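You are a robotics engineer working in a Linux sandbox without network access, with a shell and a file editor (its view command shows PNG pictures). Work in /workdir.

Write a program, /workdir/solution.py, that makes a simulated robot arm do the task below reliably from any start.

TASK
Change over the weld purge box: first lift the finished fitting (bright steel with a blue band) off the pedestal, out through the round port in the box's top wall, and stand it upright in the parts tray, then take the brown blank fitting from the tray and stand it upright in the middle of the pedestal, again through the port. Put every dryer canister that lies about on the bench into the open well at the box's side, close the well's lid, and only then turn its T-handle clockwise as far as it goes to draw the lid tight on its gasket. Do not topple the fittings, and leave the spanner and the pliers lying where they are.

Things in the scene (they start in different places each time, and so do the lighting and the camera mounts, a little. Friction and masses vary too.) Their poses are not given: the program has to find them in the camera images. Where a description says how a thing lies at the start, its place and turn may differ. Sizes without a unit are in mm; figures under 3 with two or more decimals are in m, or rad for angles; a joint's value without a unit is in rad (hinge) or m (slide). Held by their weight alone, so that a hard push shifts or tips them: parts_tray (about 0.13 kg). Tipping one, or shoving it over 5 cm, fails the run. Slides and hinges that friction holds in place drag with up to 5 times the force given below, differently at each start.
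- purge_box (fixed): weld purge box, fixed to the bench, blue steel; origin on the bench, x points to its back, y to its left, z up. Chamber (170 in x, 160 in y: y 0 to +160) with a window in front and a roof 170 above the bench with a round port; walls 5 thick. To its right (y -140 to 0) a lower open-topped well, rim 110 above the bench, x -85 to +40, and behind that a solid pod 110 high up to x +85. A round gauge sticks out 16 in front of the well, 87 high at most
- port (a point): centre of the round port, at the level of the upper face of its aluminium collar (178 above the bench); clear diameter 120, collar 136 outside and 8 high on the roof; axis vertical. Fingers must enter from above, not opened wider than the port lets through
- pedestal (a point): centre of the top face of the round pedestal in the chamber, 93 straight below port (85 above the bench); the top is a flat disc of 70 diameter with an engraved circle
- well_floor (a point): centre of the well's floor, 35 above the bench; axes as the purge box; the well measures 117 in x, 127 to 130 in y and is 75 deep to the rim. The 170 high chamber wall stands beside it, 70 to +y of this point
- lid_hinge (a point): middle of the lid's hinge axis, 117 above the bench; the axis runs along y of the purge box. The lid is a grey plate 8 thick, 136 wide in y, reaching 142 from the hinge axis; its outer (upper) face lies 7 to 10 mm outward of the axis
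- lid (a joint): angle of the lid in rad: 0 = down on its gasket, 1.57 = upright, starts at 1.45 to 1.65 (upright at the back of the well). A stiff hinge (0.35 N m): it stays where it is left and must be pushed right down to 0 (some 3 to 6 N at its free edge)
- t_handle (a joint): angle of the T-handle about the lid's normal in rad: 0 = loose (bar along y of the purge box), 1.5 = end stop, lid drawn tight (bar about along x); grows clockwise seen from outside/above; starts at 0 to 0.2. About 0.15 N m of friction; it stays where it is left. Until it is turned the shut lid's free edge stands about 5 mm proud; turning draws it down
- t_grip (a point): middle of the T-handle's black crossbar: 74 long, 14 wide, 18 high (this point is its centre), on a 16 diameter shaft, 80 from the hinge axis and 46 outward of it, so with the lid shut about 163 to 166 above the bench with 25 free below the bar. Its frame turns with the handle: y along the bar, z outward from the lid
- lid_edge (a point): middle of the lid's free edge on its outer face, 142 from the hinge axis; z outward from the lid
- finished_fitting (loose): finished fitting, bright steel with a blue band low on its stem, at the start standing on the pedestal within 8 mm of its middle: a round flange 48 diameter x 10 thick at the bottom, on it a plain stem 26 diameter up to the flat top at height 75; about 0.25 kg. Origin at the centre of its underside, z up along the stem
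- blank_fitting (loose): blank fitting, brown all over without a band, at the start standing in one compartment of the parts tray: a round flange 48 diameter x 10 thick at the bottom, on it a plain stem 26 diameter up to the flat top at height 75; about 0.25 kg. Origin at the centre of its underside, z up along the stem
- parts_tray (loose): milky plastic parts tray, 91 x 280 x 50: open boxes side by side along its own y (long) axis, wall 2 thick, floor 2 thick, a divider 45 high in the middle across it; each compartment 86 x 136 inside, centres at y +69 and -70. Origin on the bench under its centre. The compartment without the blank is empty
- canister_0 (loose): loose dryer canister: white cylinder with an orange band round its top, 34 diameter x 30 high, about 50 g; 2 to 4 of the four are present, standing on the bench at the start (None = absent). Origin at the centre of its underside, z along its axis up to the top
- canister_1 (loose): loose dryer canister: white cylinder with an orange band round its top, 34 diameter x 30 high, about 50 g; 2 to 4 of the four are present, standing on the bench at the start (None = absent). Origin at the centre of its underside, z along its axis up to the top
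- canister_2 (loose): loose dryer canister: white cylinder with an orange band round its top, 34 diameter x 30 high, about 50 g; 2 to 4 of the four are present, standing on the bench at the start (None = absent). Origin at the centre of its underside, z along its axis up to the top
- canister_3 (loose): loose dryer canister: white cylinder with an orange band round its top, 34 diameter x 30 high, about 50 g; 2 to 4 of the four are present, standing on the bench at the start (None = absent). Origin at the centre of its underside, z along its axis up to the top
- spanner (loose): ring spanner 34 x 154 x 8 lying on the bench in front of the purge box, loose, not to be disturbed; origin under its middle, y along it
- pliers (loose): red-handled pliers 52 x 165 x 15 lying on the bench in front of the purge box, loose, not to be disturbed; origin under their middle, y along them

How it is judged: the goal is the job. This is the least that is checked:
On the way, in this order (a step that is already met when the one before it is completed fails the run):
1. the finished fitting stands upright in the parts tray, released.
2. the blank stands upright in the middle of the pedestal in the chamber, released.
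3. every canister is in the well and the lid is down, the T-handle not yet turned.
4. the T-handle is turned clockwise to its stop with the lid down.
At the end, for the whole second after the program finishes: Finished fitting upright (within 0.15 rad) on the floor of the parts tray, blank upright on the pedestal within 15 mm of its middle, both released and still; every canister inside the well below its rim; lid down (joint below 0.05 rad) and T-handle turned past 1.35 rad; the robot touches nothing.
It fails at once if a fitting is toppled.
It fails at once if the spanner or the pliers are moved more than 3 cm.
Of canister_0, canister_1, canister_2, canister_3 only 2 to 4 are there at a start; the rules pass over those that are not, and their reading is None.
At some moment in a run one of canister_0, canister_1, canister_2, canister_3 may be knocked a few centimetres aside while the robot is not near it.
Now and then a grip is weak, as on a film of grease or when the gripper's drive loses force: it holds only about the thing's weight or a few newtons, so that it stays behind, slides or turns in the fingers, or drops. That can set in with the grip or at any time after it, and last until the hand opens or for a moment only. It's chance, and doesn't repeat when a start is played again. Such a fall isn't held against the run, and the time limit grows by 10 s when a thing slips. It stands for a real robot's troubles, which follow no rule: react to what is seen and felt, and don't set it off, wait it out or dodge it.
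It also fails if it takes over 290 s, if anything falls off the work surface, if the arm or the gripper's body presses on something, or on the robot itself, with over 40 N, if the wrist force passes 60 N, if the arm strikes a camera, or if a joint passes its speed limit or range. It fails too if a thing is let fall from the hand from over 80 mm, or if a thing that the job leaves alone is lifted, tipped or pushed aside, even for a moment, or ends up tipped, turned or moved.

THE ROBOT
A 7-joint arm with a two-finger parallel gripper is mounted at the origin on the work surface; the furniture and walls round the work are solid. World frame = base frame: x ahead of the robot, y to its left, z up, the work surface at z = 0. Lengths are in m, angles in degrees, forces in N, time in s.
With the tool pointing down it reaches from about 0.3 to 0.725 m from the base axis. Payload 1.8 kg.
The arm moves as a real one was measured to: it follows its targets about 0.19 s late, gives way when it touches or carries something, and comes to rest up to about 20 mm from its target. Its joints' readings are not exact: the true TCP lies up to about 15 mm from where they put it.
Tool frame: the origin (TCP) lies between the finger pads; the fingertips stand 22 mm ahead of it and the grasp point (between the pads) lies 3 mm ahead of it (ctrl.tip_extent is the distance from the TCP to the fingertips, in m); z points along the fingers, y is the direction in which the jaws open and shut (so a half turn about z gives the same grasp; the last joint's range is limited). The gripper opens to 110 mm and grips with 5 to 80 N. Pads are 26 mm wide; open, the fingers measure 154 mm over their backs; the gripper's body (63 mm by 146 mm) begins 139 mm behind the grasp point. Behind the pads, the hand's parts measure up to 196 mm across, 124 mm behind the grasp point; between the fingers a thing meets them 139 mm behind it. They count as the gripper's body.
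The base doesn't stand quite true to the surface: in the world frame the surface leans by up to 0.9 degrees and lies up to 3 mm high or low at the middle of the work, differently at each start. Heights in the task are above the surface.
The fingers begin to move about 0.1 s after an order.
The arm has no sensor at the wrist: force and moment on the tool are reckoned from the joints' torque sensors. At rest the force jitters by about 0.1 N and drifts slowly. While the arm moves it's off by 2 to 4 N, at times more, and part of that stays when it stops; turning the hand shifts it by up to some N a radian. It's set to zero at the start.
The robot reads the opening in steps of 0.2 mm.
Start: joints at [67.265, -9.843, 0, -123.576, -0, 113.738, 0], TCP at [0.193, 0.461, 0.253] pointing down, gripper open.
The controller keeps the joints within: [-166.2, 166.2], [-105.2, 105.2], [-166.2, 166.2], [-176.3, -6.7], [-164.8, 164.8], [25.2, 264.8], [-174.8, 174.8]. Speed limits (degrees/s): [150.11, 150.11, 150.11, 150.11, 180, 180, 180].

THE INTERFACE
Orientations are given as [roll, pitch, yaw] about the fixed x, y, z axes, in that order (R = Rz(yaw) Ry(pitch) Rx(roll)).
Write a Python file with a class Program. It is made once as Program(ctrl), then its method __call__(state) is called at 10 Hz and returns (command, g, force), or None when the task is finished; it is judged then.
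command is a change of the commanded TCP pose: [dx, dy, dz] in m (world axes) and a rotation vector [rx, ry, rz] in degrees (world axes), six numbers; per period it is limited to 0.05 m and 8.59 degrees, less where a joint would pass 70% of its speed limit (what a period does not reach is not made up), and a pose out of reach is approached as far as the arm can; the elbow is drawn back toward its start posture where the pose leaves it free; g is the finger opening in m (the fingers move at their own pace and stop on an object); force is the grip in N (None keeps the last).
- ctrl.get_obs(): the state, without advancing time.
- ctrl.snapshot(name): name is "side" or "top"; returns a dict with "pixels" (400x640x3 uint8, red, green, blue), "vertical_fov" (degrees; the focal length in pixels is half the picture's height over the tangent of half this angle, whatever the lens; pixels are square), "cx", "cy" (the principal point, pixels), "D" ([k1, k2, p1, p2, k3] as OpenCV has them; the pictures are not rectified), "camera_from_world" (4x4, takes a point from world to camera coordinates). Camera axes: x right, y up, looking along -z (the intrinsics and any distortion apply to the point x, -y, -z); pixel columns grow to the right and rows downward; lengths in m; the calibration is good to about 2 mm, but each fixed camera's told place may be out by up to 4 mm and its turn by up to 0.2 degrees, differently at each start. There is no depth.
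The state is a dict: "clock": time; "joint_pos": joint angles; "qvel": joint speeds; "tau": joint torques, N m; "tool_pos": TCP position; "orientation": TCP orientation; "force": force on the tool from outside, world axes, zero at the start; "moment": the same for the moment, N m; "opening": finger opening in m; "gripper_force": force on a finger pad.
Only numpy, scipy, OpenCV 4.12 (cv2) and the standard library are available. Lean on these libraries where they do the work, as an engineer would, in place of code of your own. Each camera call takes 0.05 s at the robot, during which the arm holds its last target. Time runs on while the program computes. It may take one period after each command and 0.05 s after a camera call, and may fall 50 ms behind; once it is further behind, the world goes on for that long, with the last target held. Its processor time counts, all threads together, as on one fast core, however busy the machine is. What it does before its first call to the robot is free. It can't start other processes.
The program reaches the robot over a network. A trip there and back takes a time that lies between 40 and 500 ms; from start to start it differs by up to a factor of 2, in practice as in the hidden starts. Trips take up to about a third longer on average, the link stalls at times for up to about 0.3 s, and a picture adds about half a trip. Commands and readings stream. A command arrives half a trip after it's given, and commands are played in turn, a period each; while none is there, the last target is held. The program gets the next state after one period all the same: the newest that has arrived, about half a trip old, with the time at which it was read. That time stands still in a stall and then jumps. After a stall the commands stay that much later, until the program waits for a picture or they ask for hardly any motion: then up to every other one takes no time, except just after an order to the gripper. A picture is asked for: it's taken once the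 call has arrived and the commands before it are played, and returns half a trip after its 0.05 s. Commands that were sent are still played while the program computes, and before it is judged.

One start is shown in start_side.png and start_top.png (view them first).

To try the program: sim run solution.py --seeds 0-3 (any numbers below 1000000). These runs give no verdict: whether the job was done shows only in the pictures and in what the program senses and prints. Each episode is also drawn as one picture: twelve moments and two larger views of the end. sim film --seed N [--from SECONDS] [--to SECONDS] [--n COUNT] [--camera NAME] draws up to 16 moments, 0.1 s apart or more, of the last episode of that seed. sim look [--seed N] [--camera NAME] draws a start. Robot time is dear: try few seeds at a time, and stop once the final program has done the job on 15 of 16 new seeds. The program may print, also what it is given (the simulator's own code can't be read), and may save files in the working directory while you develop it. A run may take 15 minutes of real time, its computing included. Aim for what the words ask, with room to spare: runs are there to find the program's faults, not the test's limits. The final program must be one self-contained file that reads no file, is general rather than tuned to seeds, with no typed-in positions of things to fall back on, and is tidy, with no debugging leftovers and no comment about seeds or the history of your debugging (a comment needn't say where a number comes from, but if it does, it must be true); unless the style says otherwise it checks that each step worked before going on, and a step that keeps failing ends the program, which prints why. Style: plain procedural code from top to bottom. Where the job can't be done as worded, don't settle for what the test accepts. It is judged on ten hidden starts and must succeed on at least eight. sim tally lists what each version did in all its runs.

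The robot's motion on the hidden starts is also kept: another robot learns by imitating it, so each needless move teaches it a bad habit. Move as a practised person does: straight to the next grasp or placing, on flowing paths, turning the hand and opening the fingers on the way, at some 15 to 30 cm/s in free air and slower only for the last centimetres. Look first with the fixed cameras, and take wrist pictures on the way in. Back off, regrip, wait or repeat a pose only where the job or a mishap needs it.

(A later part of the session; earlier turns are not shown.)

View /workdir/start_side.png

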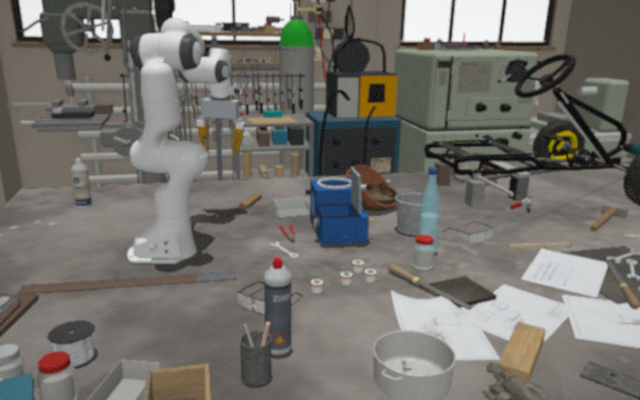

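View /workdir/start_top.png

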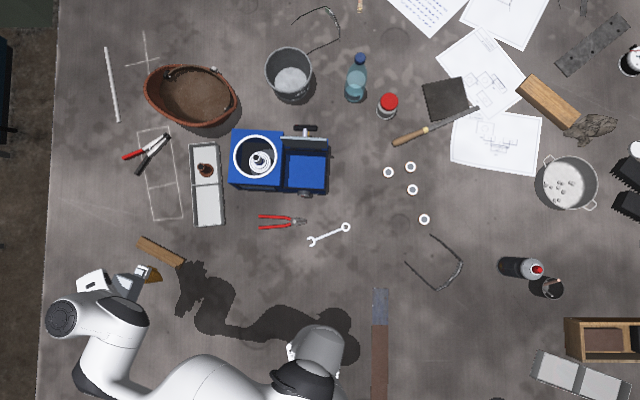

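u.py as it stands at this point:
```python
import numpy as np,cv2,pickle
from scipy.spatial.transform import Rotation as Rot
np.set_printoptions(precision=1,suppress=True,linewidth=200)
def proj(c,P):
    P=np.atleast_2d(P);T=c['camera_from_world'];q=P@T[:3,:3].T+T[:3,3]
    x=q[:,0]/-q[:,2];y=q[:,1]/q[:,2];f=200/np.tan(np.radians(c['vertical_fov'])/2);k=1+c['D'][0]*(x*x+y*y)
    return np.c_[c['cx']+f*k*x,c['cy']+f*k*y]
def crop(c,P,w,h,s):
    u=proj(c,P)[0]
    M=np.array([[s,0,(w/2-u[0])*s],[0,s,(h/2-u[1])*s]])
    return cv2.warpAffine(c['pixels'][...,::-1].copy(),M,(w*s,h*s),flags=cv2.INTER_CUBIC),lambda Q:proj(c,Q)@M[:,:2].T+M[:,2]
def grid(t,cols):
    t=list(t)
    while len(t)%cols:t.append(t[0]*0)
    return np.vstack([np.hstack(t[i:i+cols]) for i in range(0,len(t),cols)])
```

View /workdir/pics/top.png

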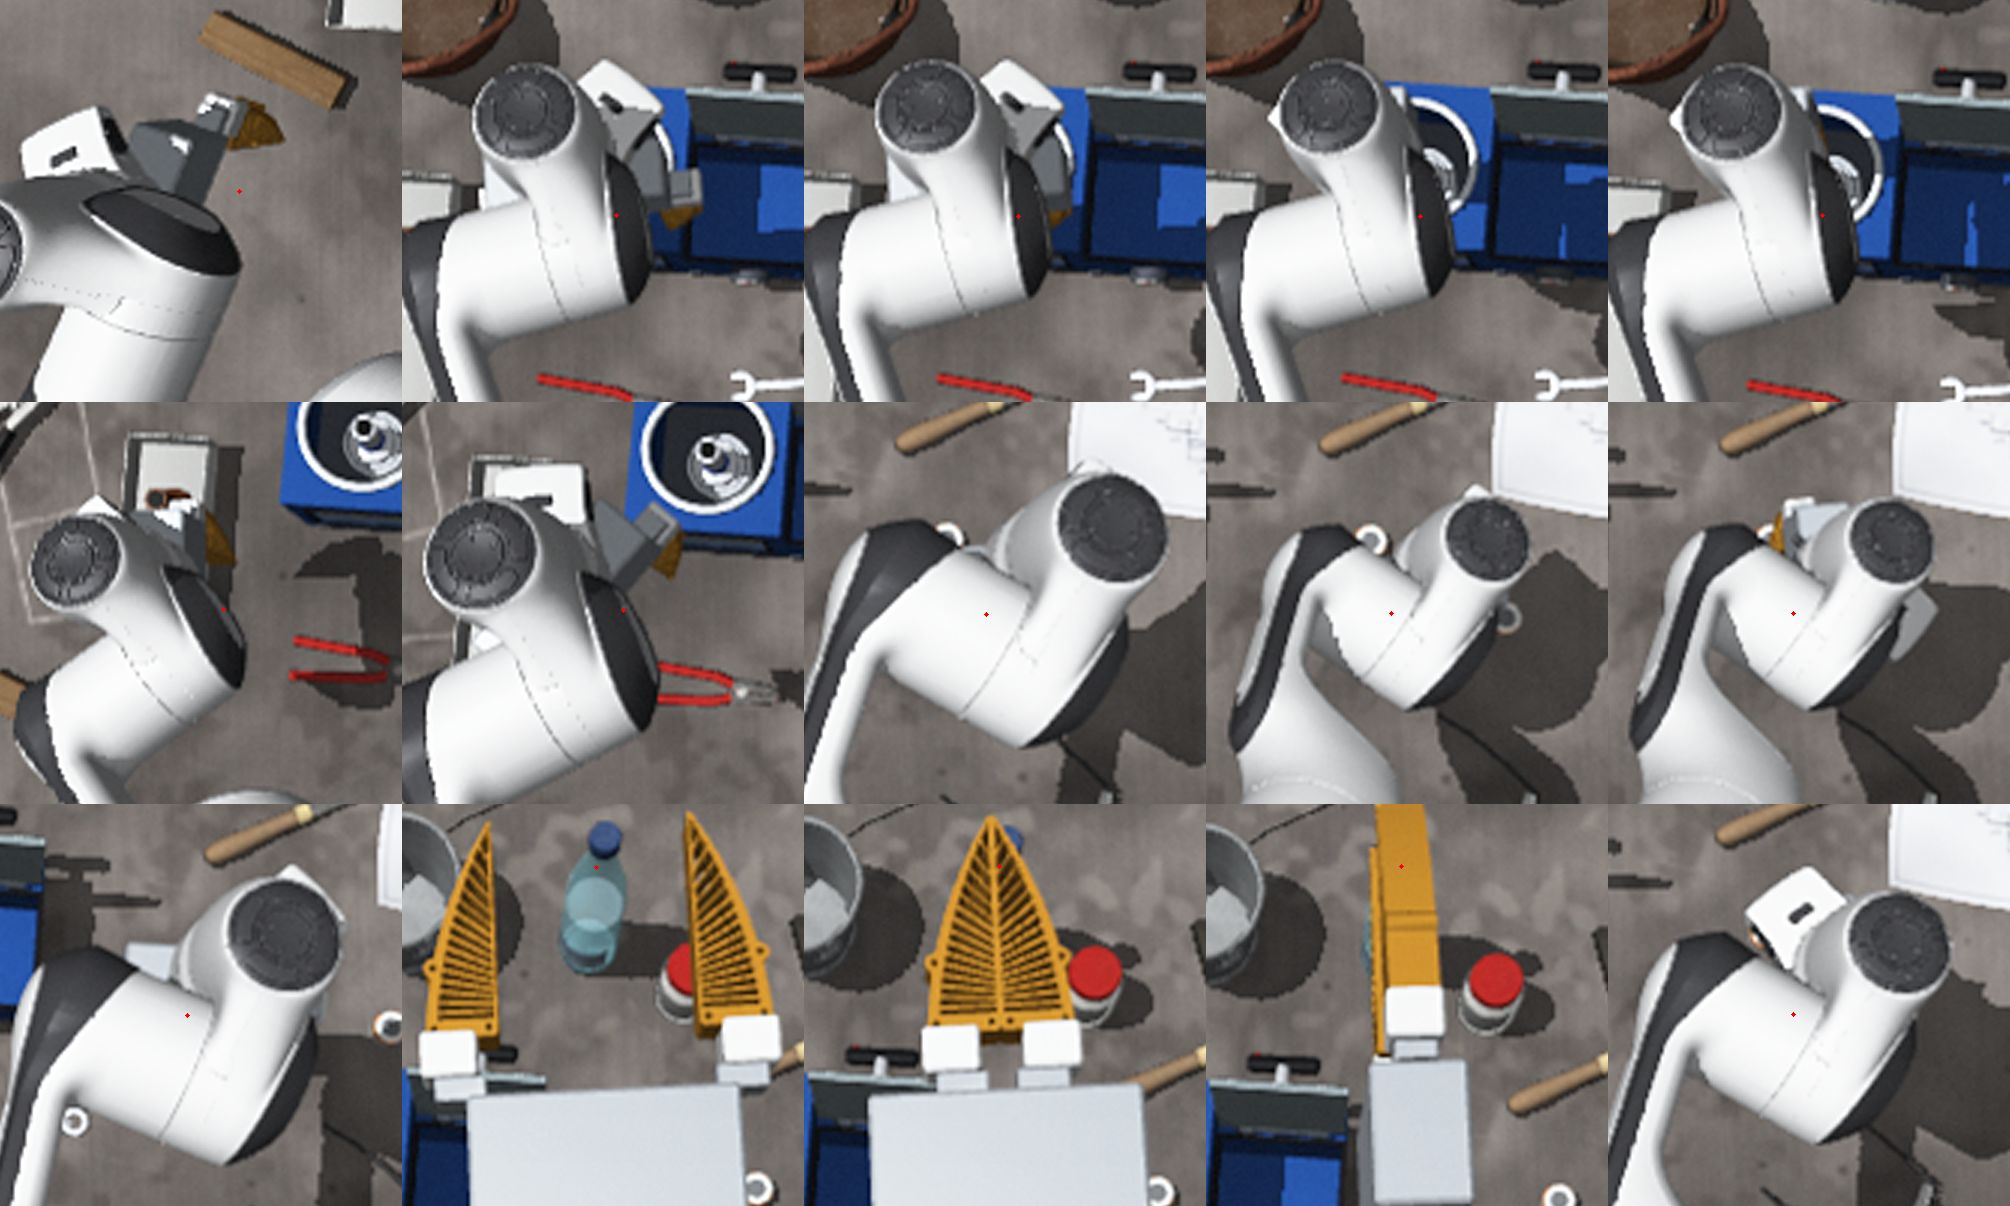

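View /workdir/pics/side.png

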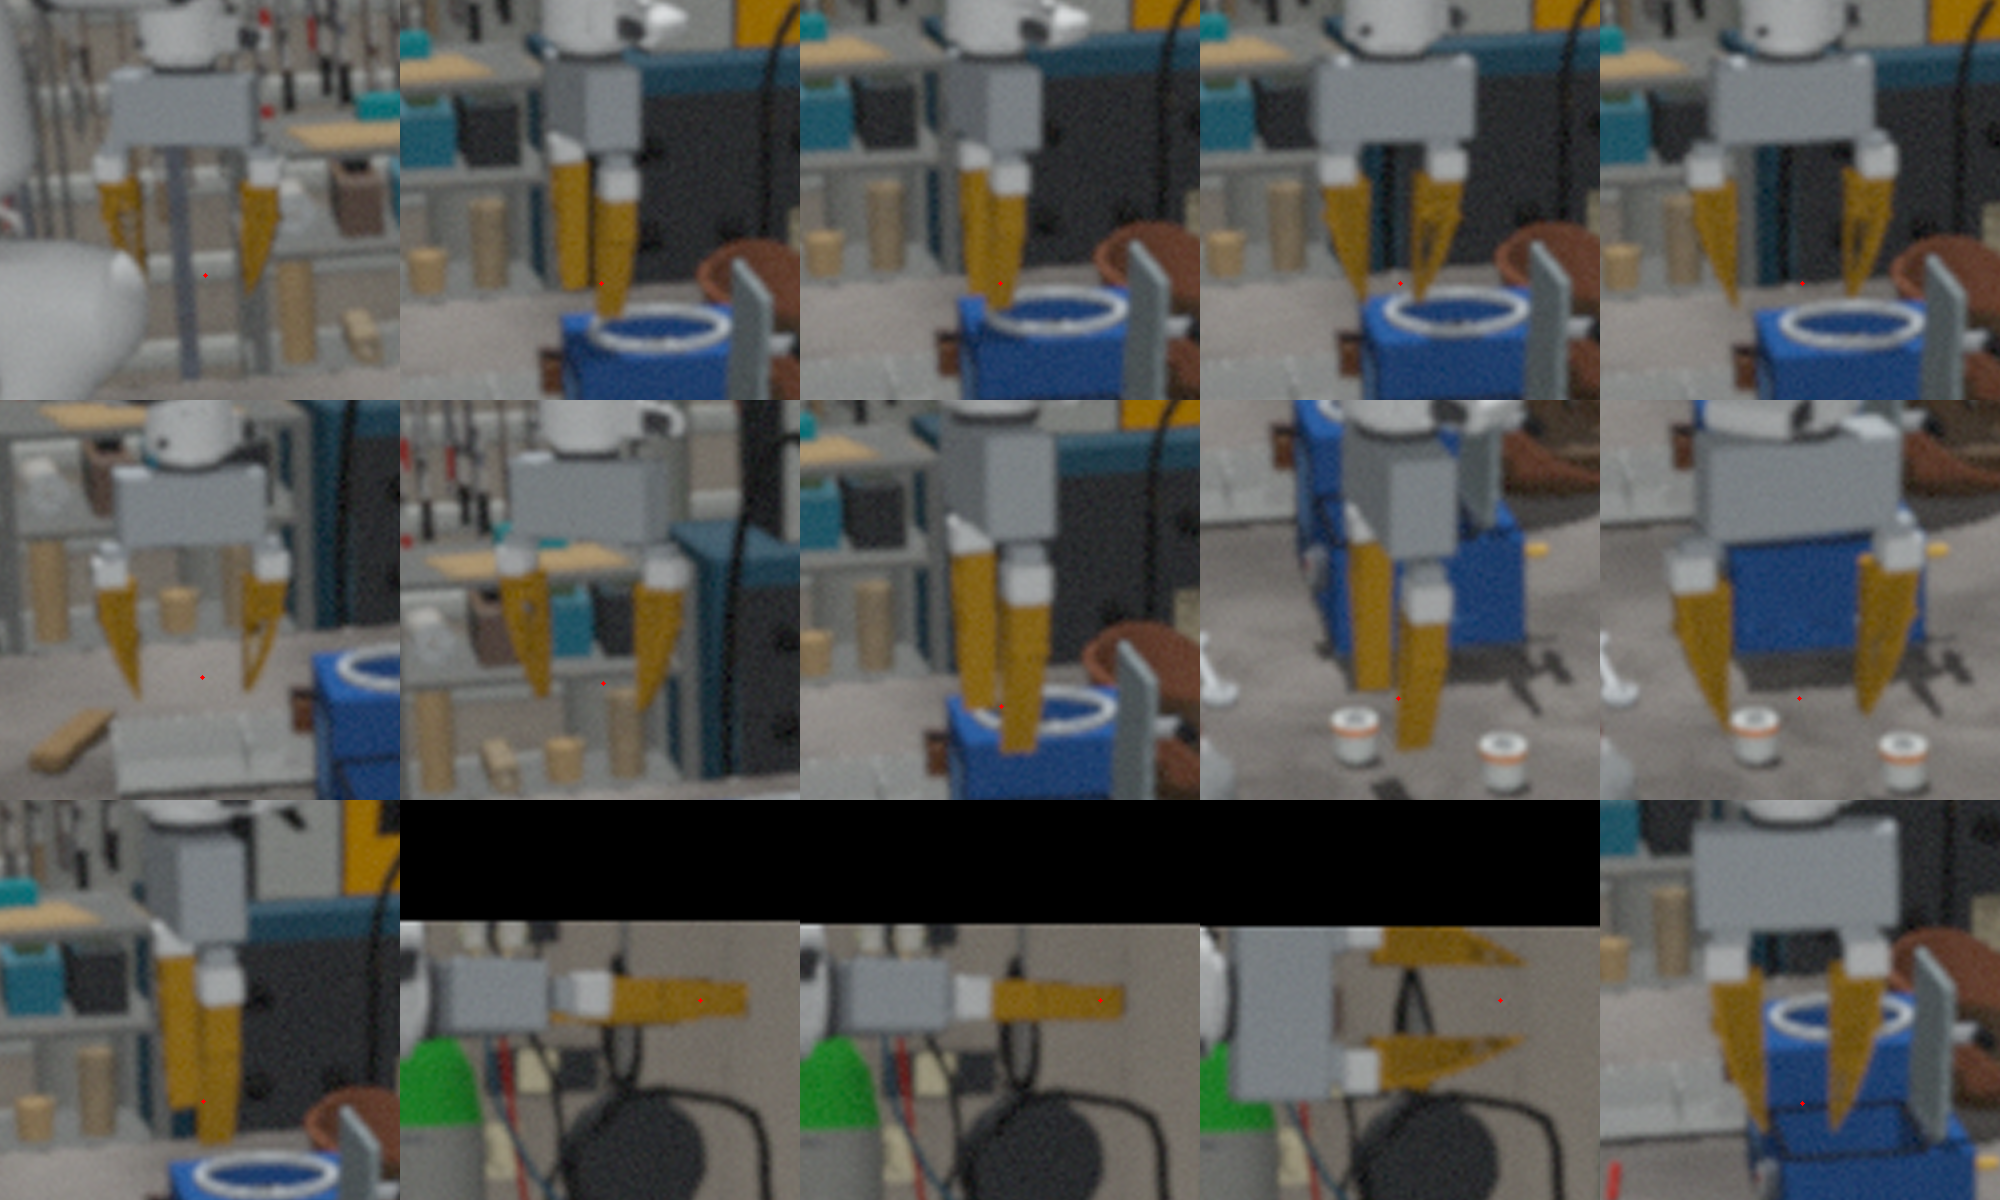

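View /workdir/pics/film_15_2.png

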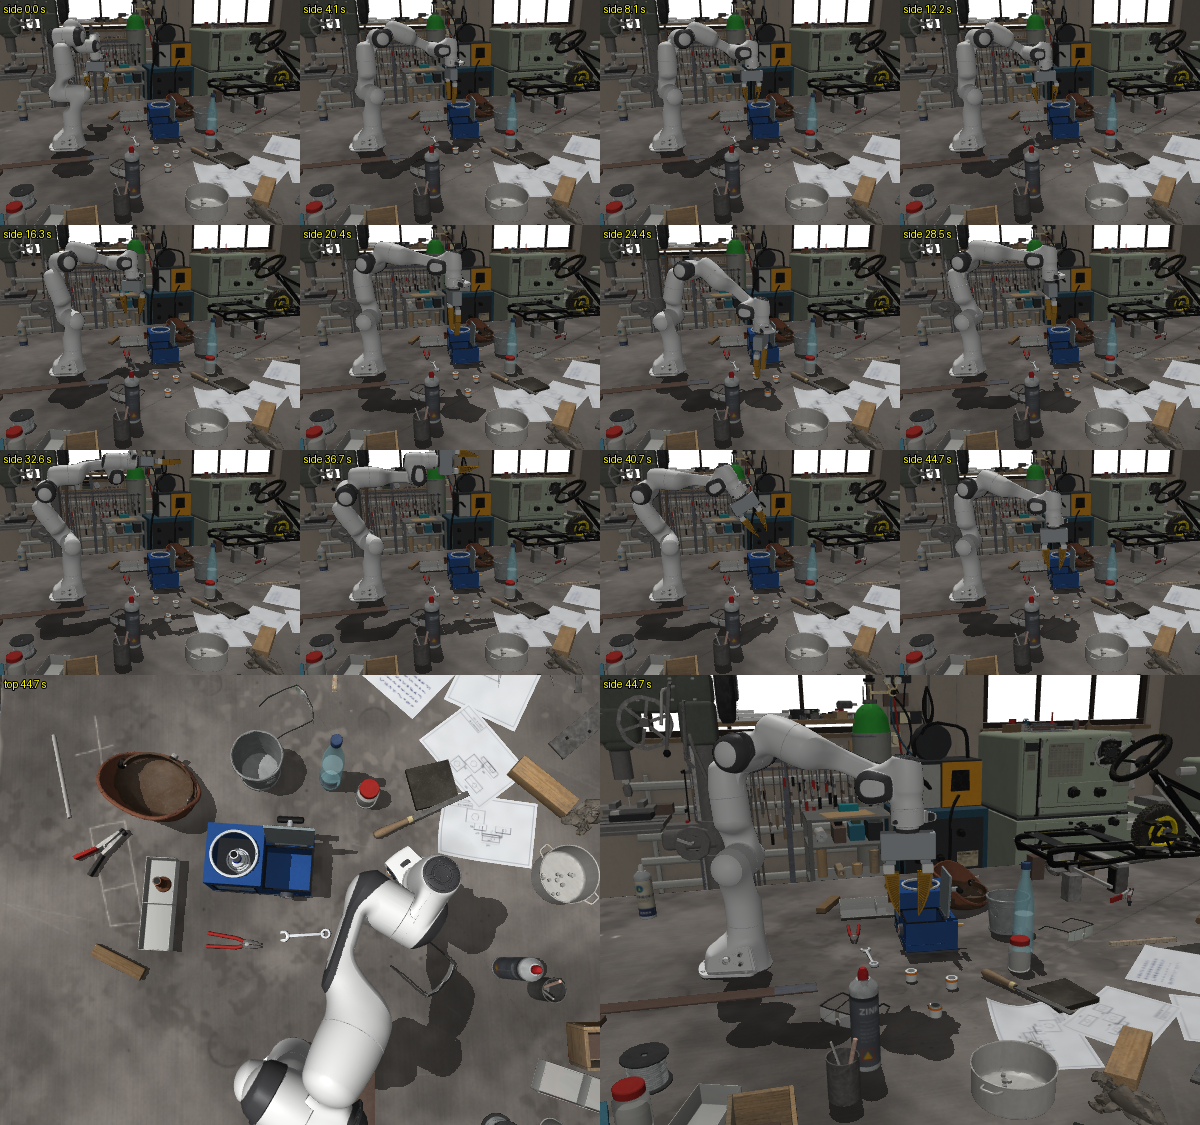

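```bash
cd /workdir; mkdir -p looks; (for s in $(seq 100 147); do f=$(sim look --seed $s --camera top | sed 's/picture: //'); mv $f looks/t$s.png; done) ; cat >> u.py <<'E'
def plane(c,O,ax,ay,w,h,res):
    u,v=np.meshgrid((np.arange(w)-w/2)*res,(np.arange(h)-h/2)*res)
    P=np.array(O)+u.reshape(-1,1)*ax+v.reshape(-1,1)*ay
    m=proj(c,P).reshape(h,w,2).astype(np.float32)
    return cv2.remap(c['pixels'][...,::-1].copy(),m,None,cv2.INTER_CUBIC)
E
python3 - <<'E'
from u import *
log,sh=pickle.load(open('data/ex1_509.pkl','rb'))
DH=[(0,.333,0),(0,0,-90),(0,.316,90),(.0825,0,90),(-.0825,.384,-90),(0,0,90),(.088,0,90)]
def fk(q):
    T=np.eye(4)
    for (a,d,al),t in zip(DH,q):
        A=np.eye(4);A[:3,:3]=Rot.from_euler('XZ',[al,t],degrees=True).as_matrix();A[:3,3]=np.array([a,0,0])+d*A[:3,2];T=T@A
    return T
for s in sh[::3]:
    st=s['st'];T=fk(st['joint_pos']);print(T[:3,:3].T@(st['tool_pos']-T[:3,3])*1e3,(Rot.from_matrix(T[:3,:3]).inv()*Rot.from_euler('xyz',st['orientation'],degrees=True)).as_rotvec(degrees=True),st['joint_pos'],st['gripper_force'],st['opening'])
t=[]
for i,cam,off,a in((11,'top',.013,1),(12,'top',.013,1),(12,'side',0,0)):
    st=sh[i]['st'];R=Rot.from_euler('xyz',st['orientation'],degrees=True).as_matrix()
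    im=plane(sh[i][cam],st['tool_pos']+[0,0,off]-R[:,2]*.06,R[:,a],R[:,2],660,660,1/3000)
    for k in range(0,660,30): im[k,::3]=255;im[::3,k]=255
    t.append(im)
cv2.imwrite('pics/a.png',grid(t,3))
import glob
cv2.imwrite('pics/b.png',grid([cv2.imread(f)[100:270,150:480] for f in sorted(glob.glob('looks/*'))],6))
D=[pickle.load(open(f'data/s{i}.pkl','rb')) for i in (0,11)]
cv2.imwrite('pics/c.png',grid([cv2.resize(d['top0']['pixels'][150:260,160:460,::-1],None,fx=6,fy=6,interpolation=0) for d in D],1))
E
```

View /workdir/pics/a.png

View /workdir/pics/b.png

View /workdir/pics/c.png

```text
[ -0.   -0.  326.3] [ 0. -0. -0.] [  67.3   -9.6   -0.  -123.6   -0.   113.8    0. ] 0.0 0.11055
[  0.   -0.  326.3] [ 0.  0. -0.] [  17.1    1.4   -3.4 -115.8   -0.4  116.4  -74.3] 0.0 0.049995
[  0.   -0.  326.3] [ 0.  0. -0.] [  25.2  -17.1    0.3 -122.5   -0.1  106.   -20.1] 0.0 0.110055
[ -0.   -0.  326.3] [ 0. -0.  0.] [ -26.7   14.9   -8.1 -118.9    2.8  132.9   52.4] 0.0 0.110055
[  0.   -0.  326.3] [0. 0. 0.] [  13.6  -31.9  -16.1 -121.6   21.3  179.6  -29.4] 0.0 0.000495
```

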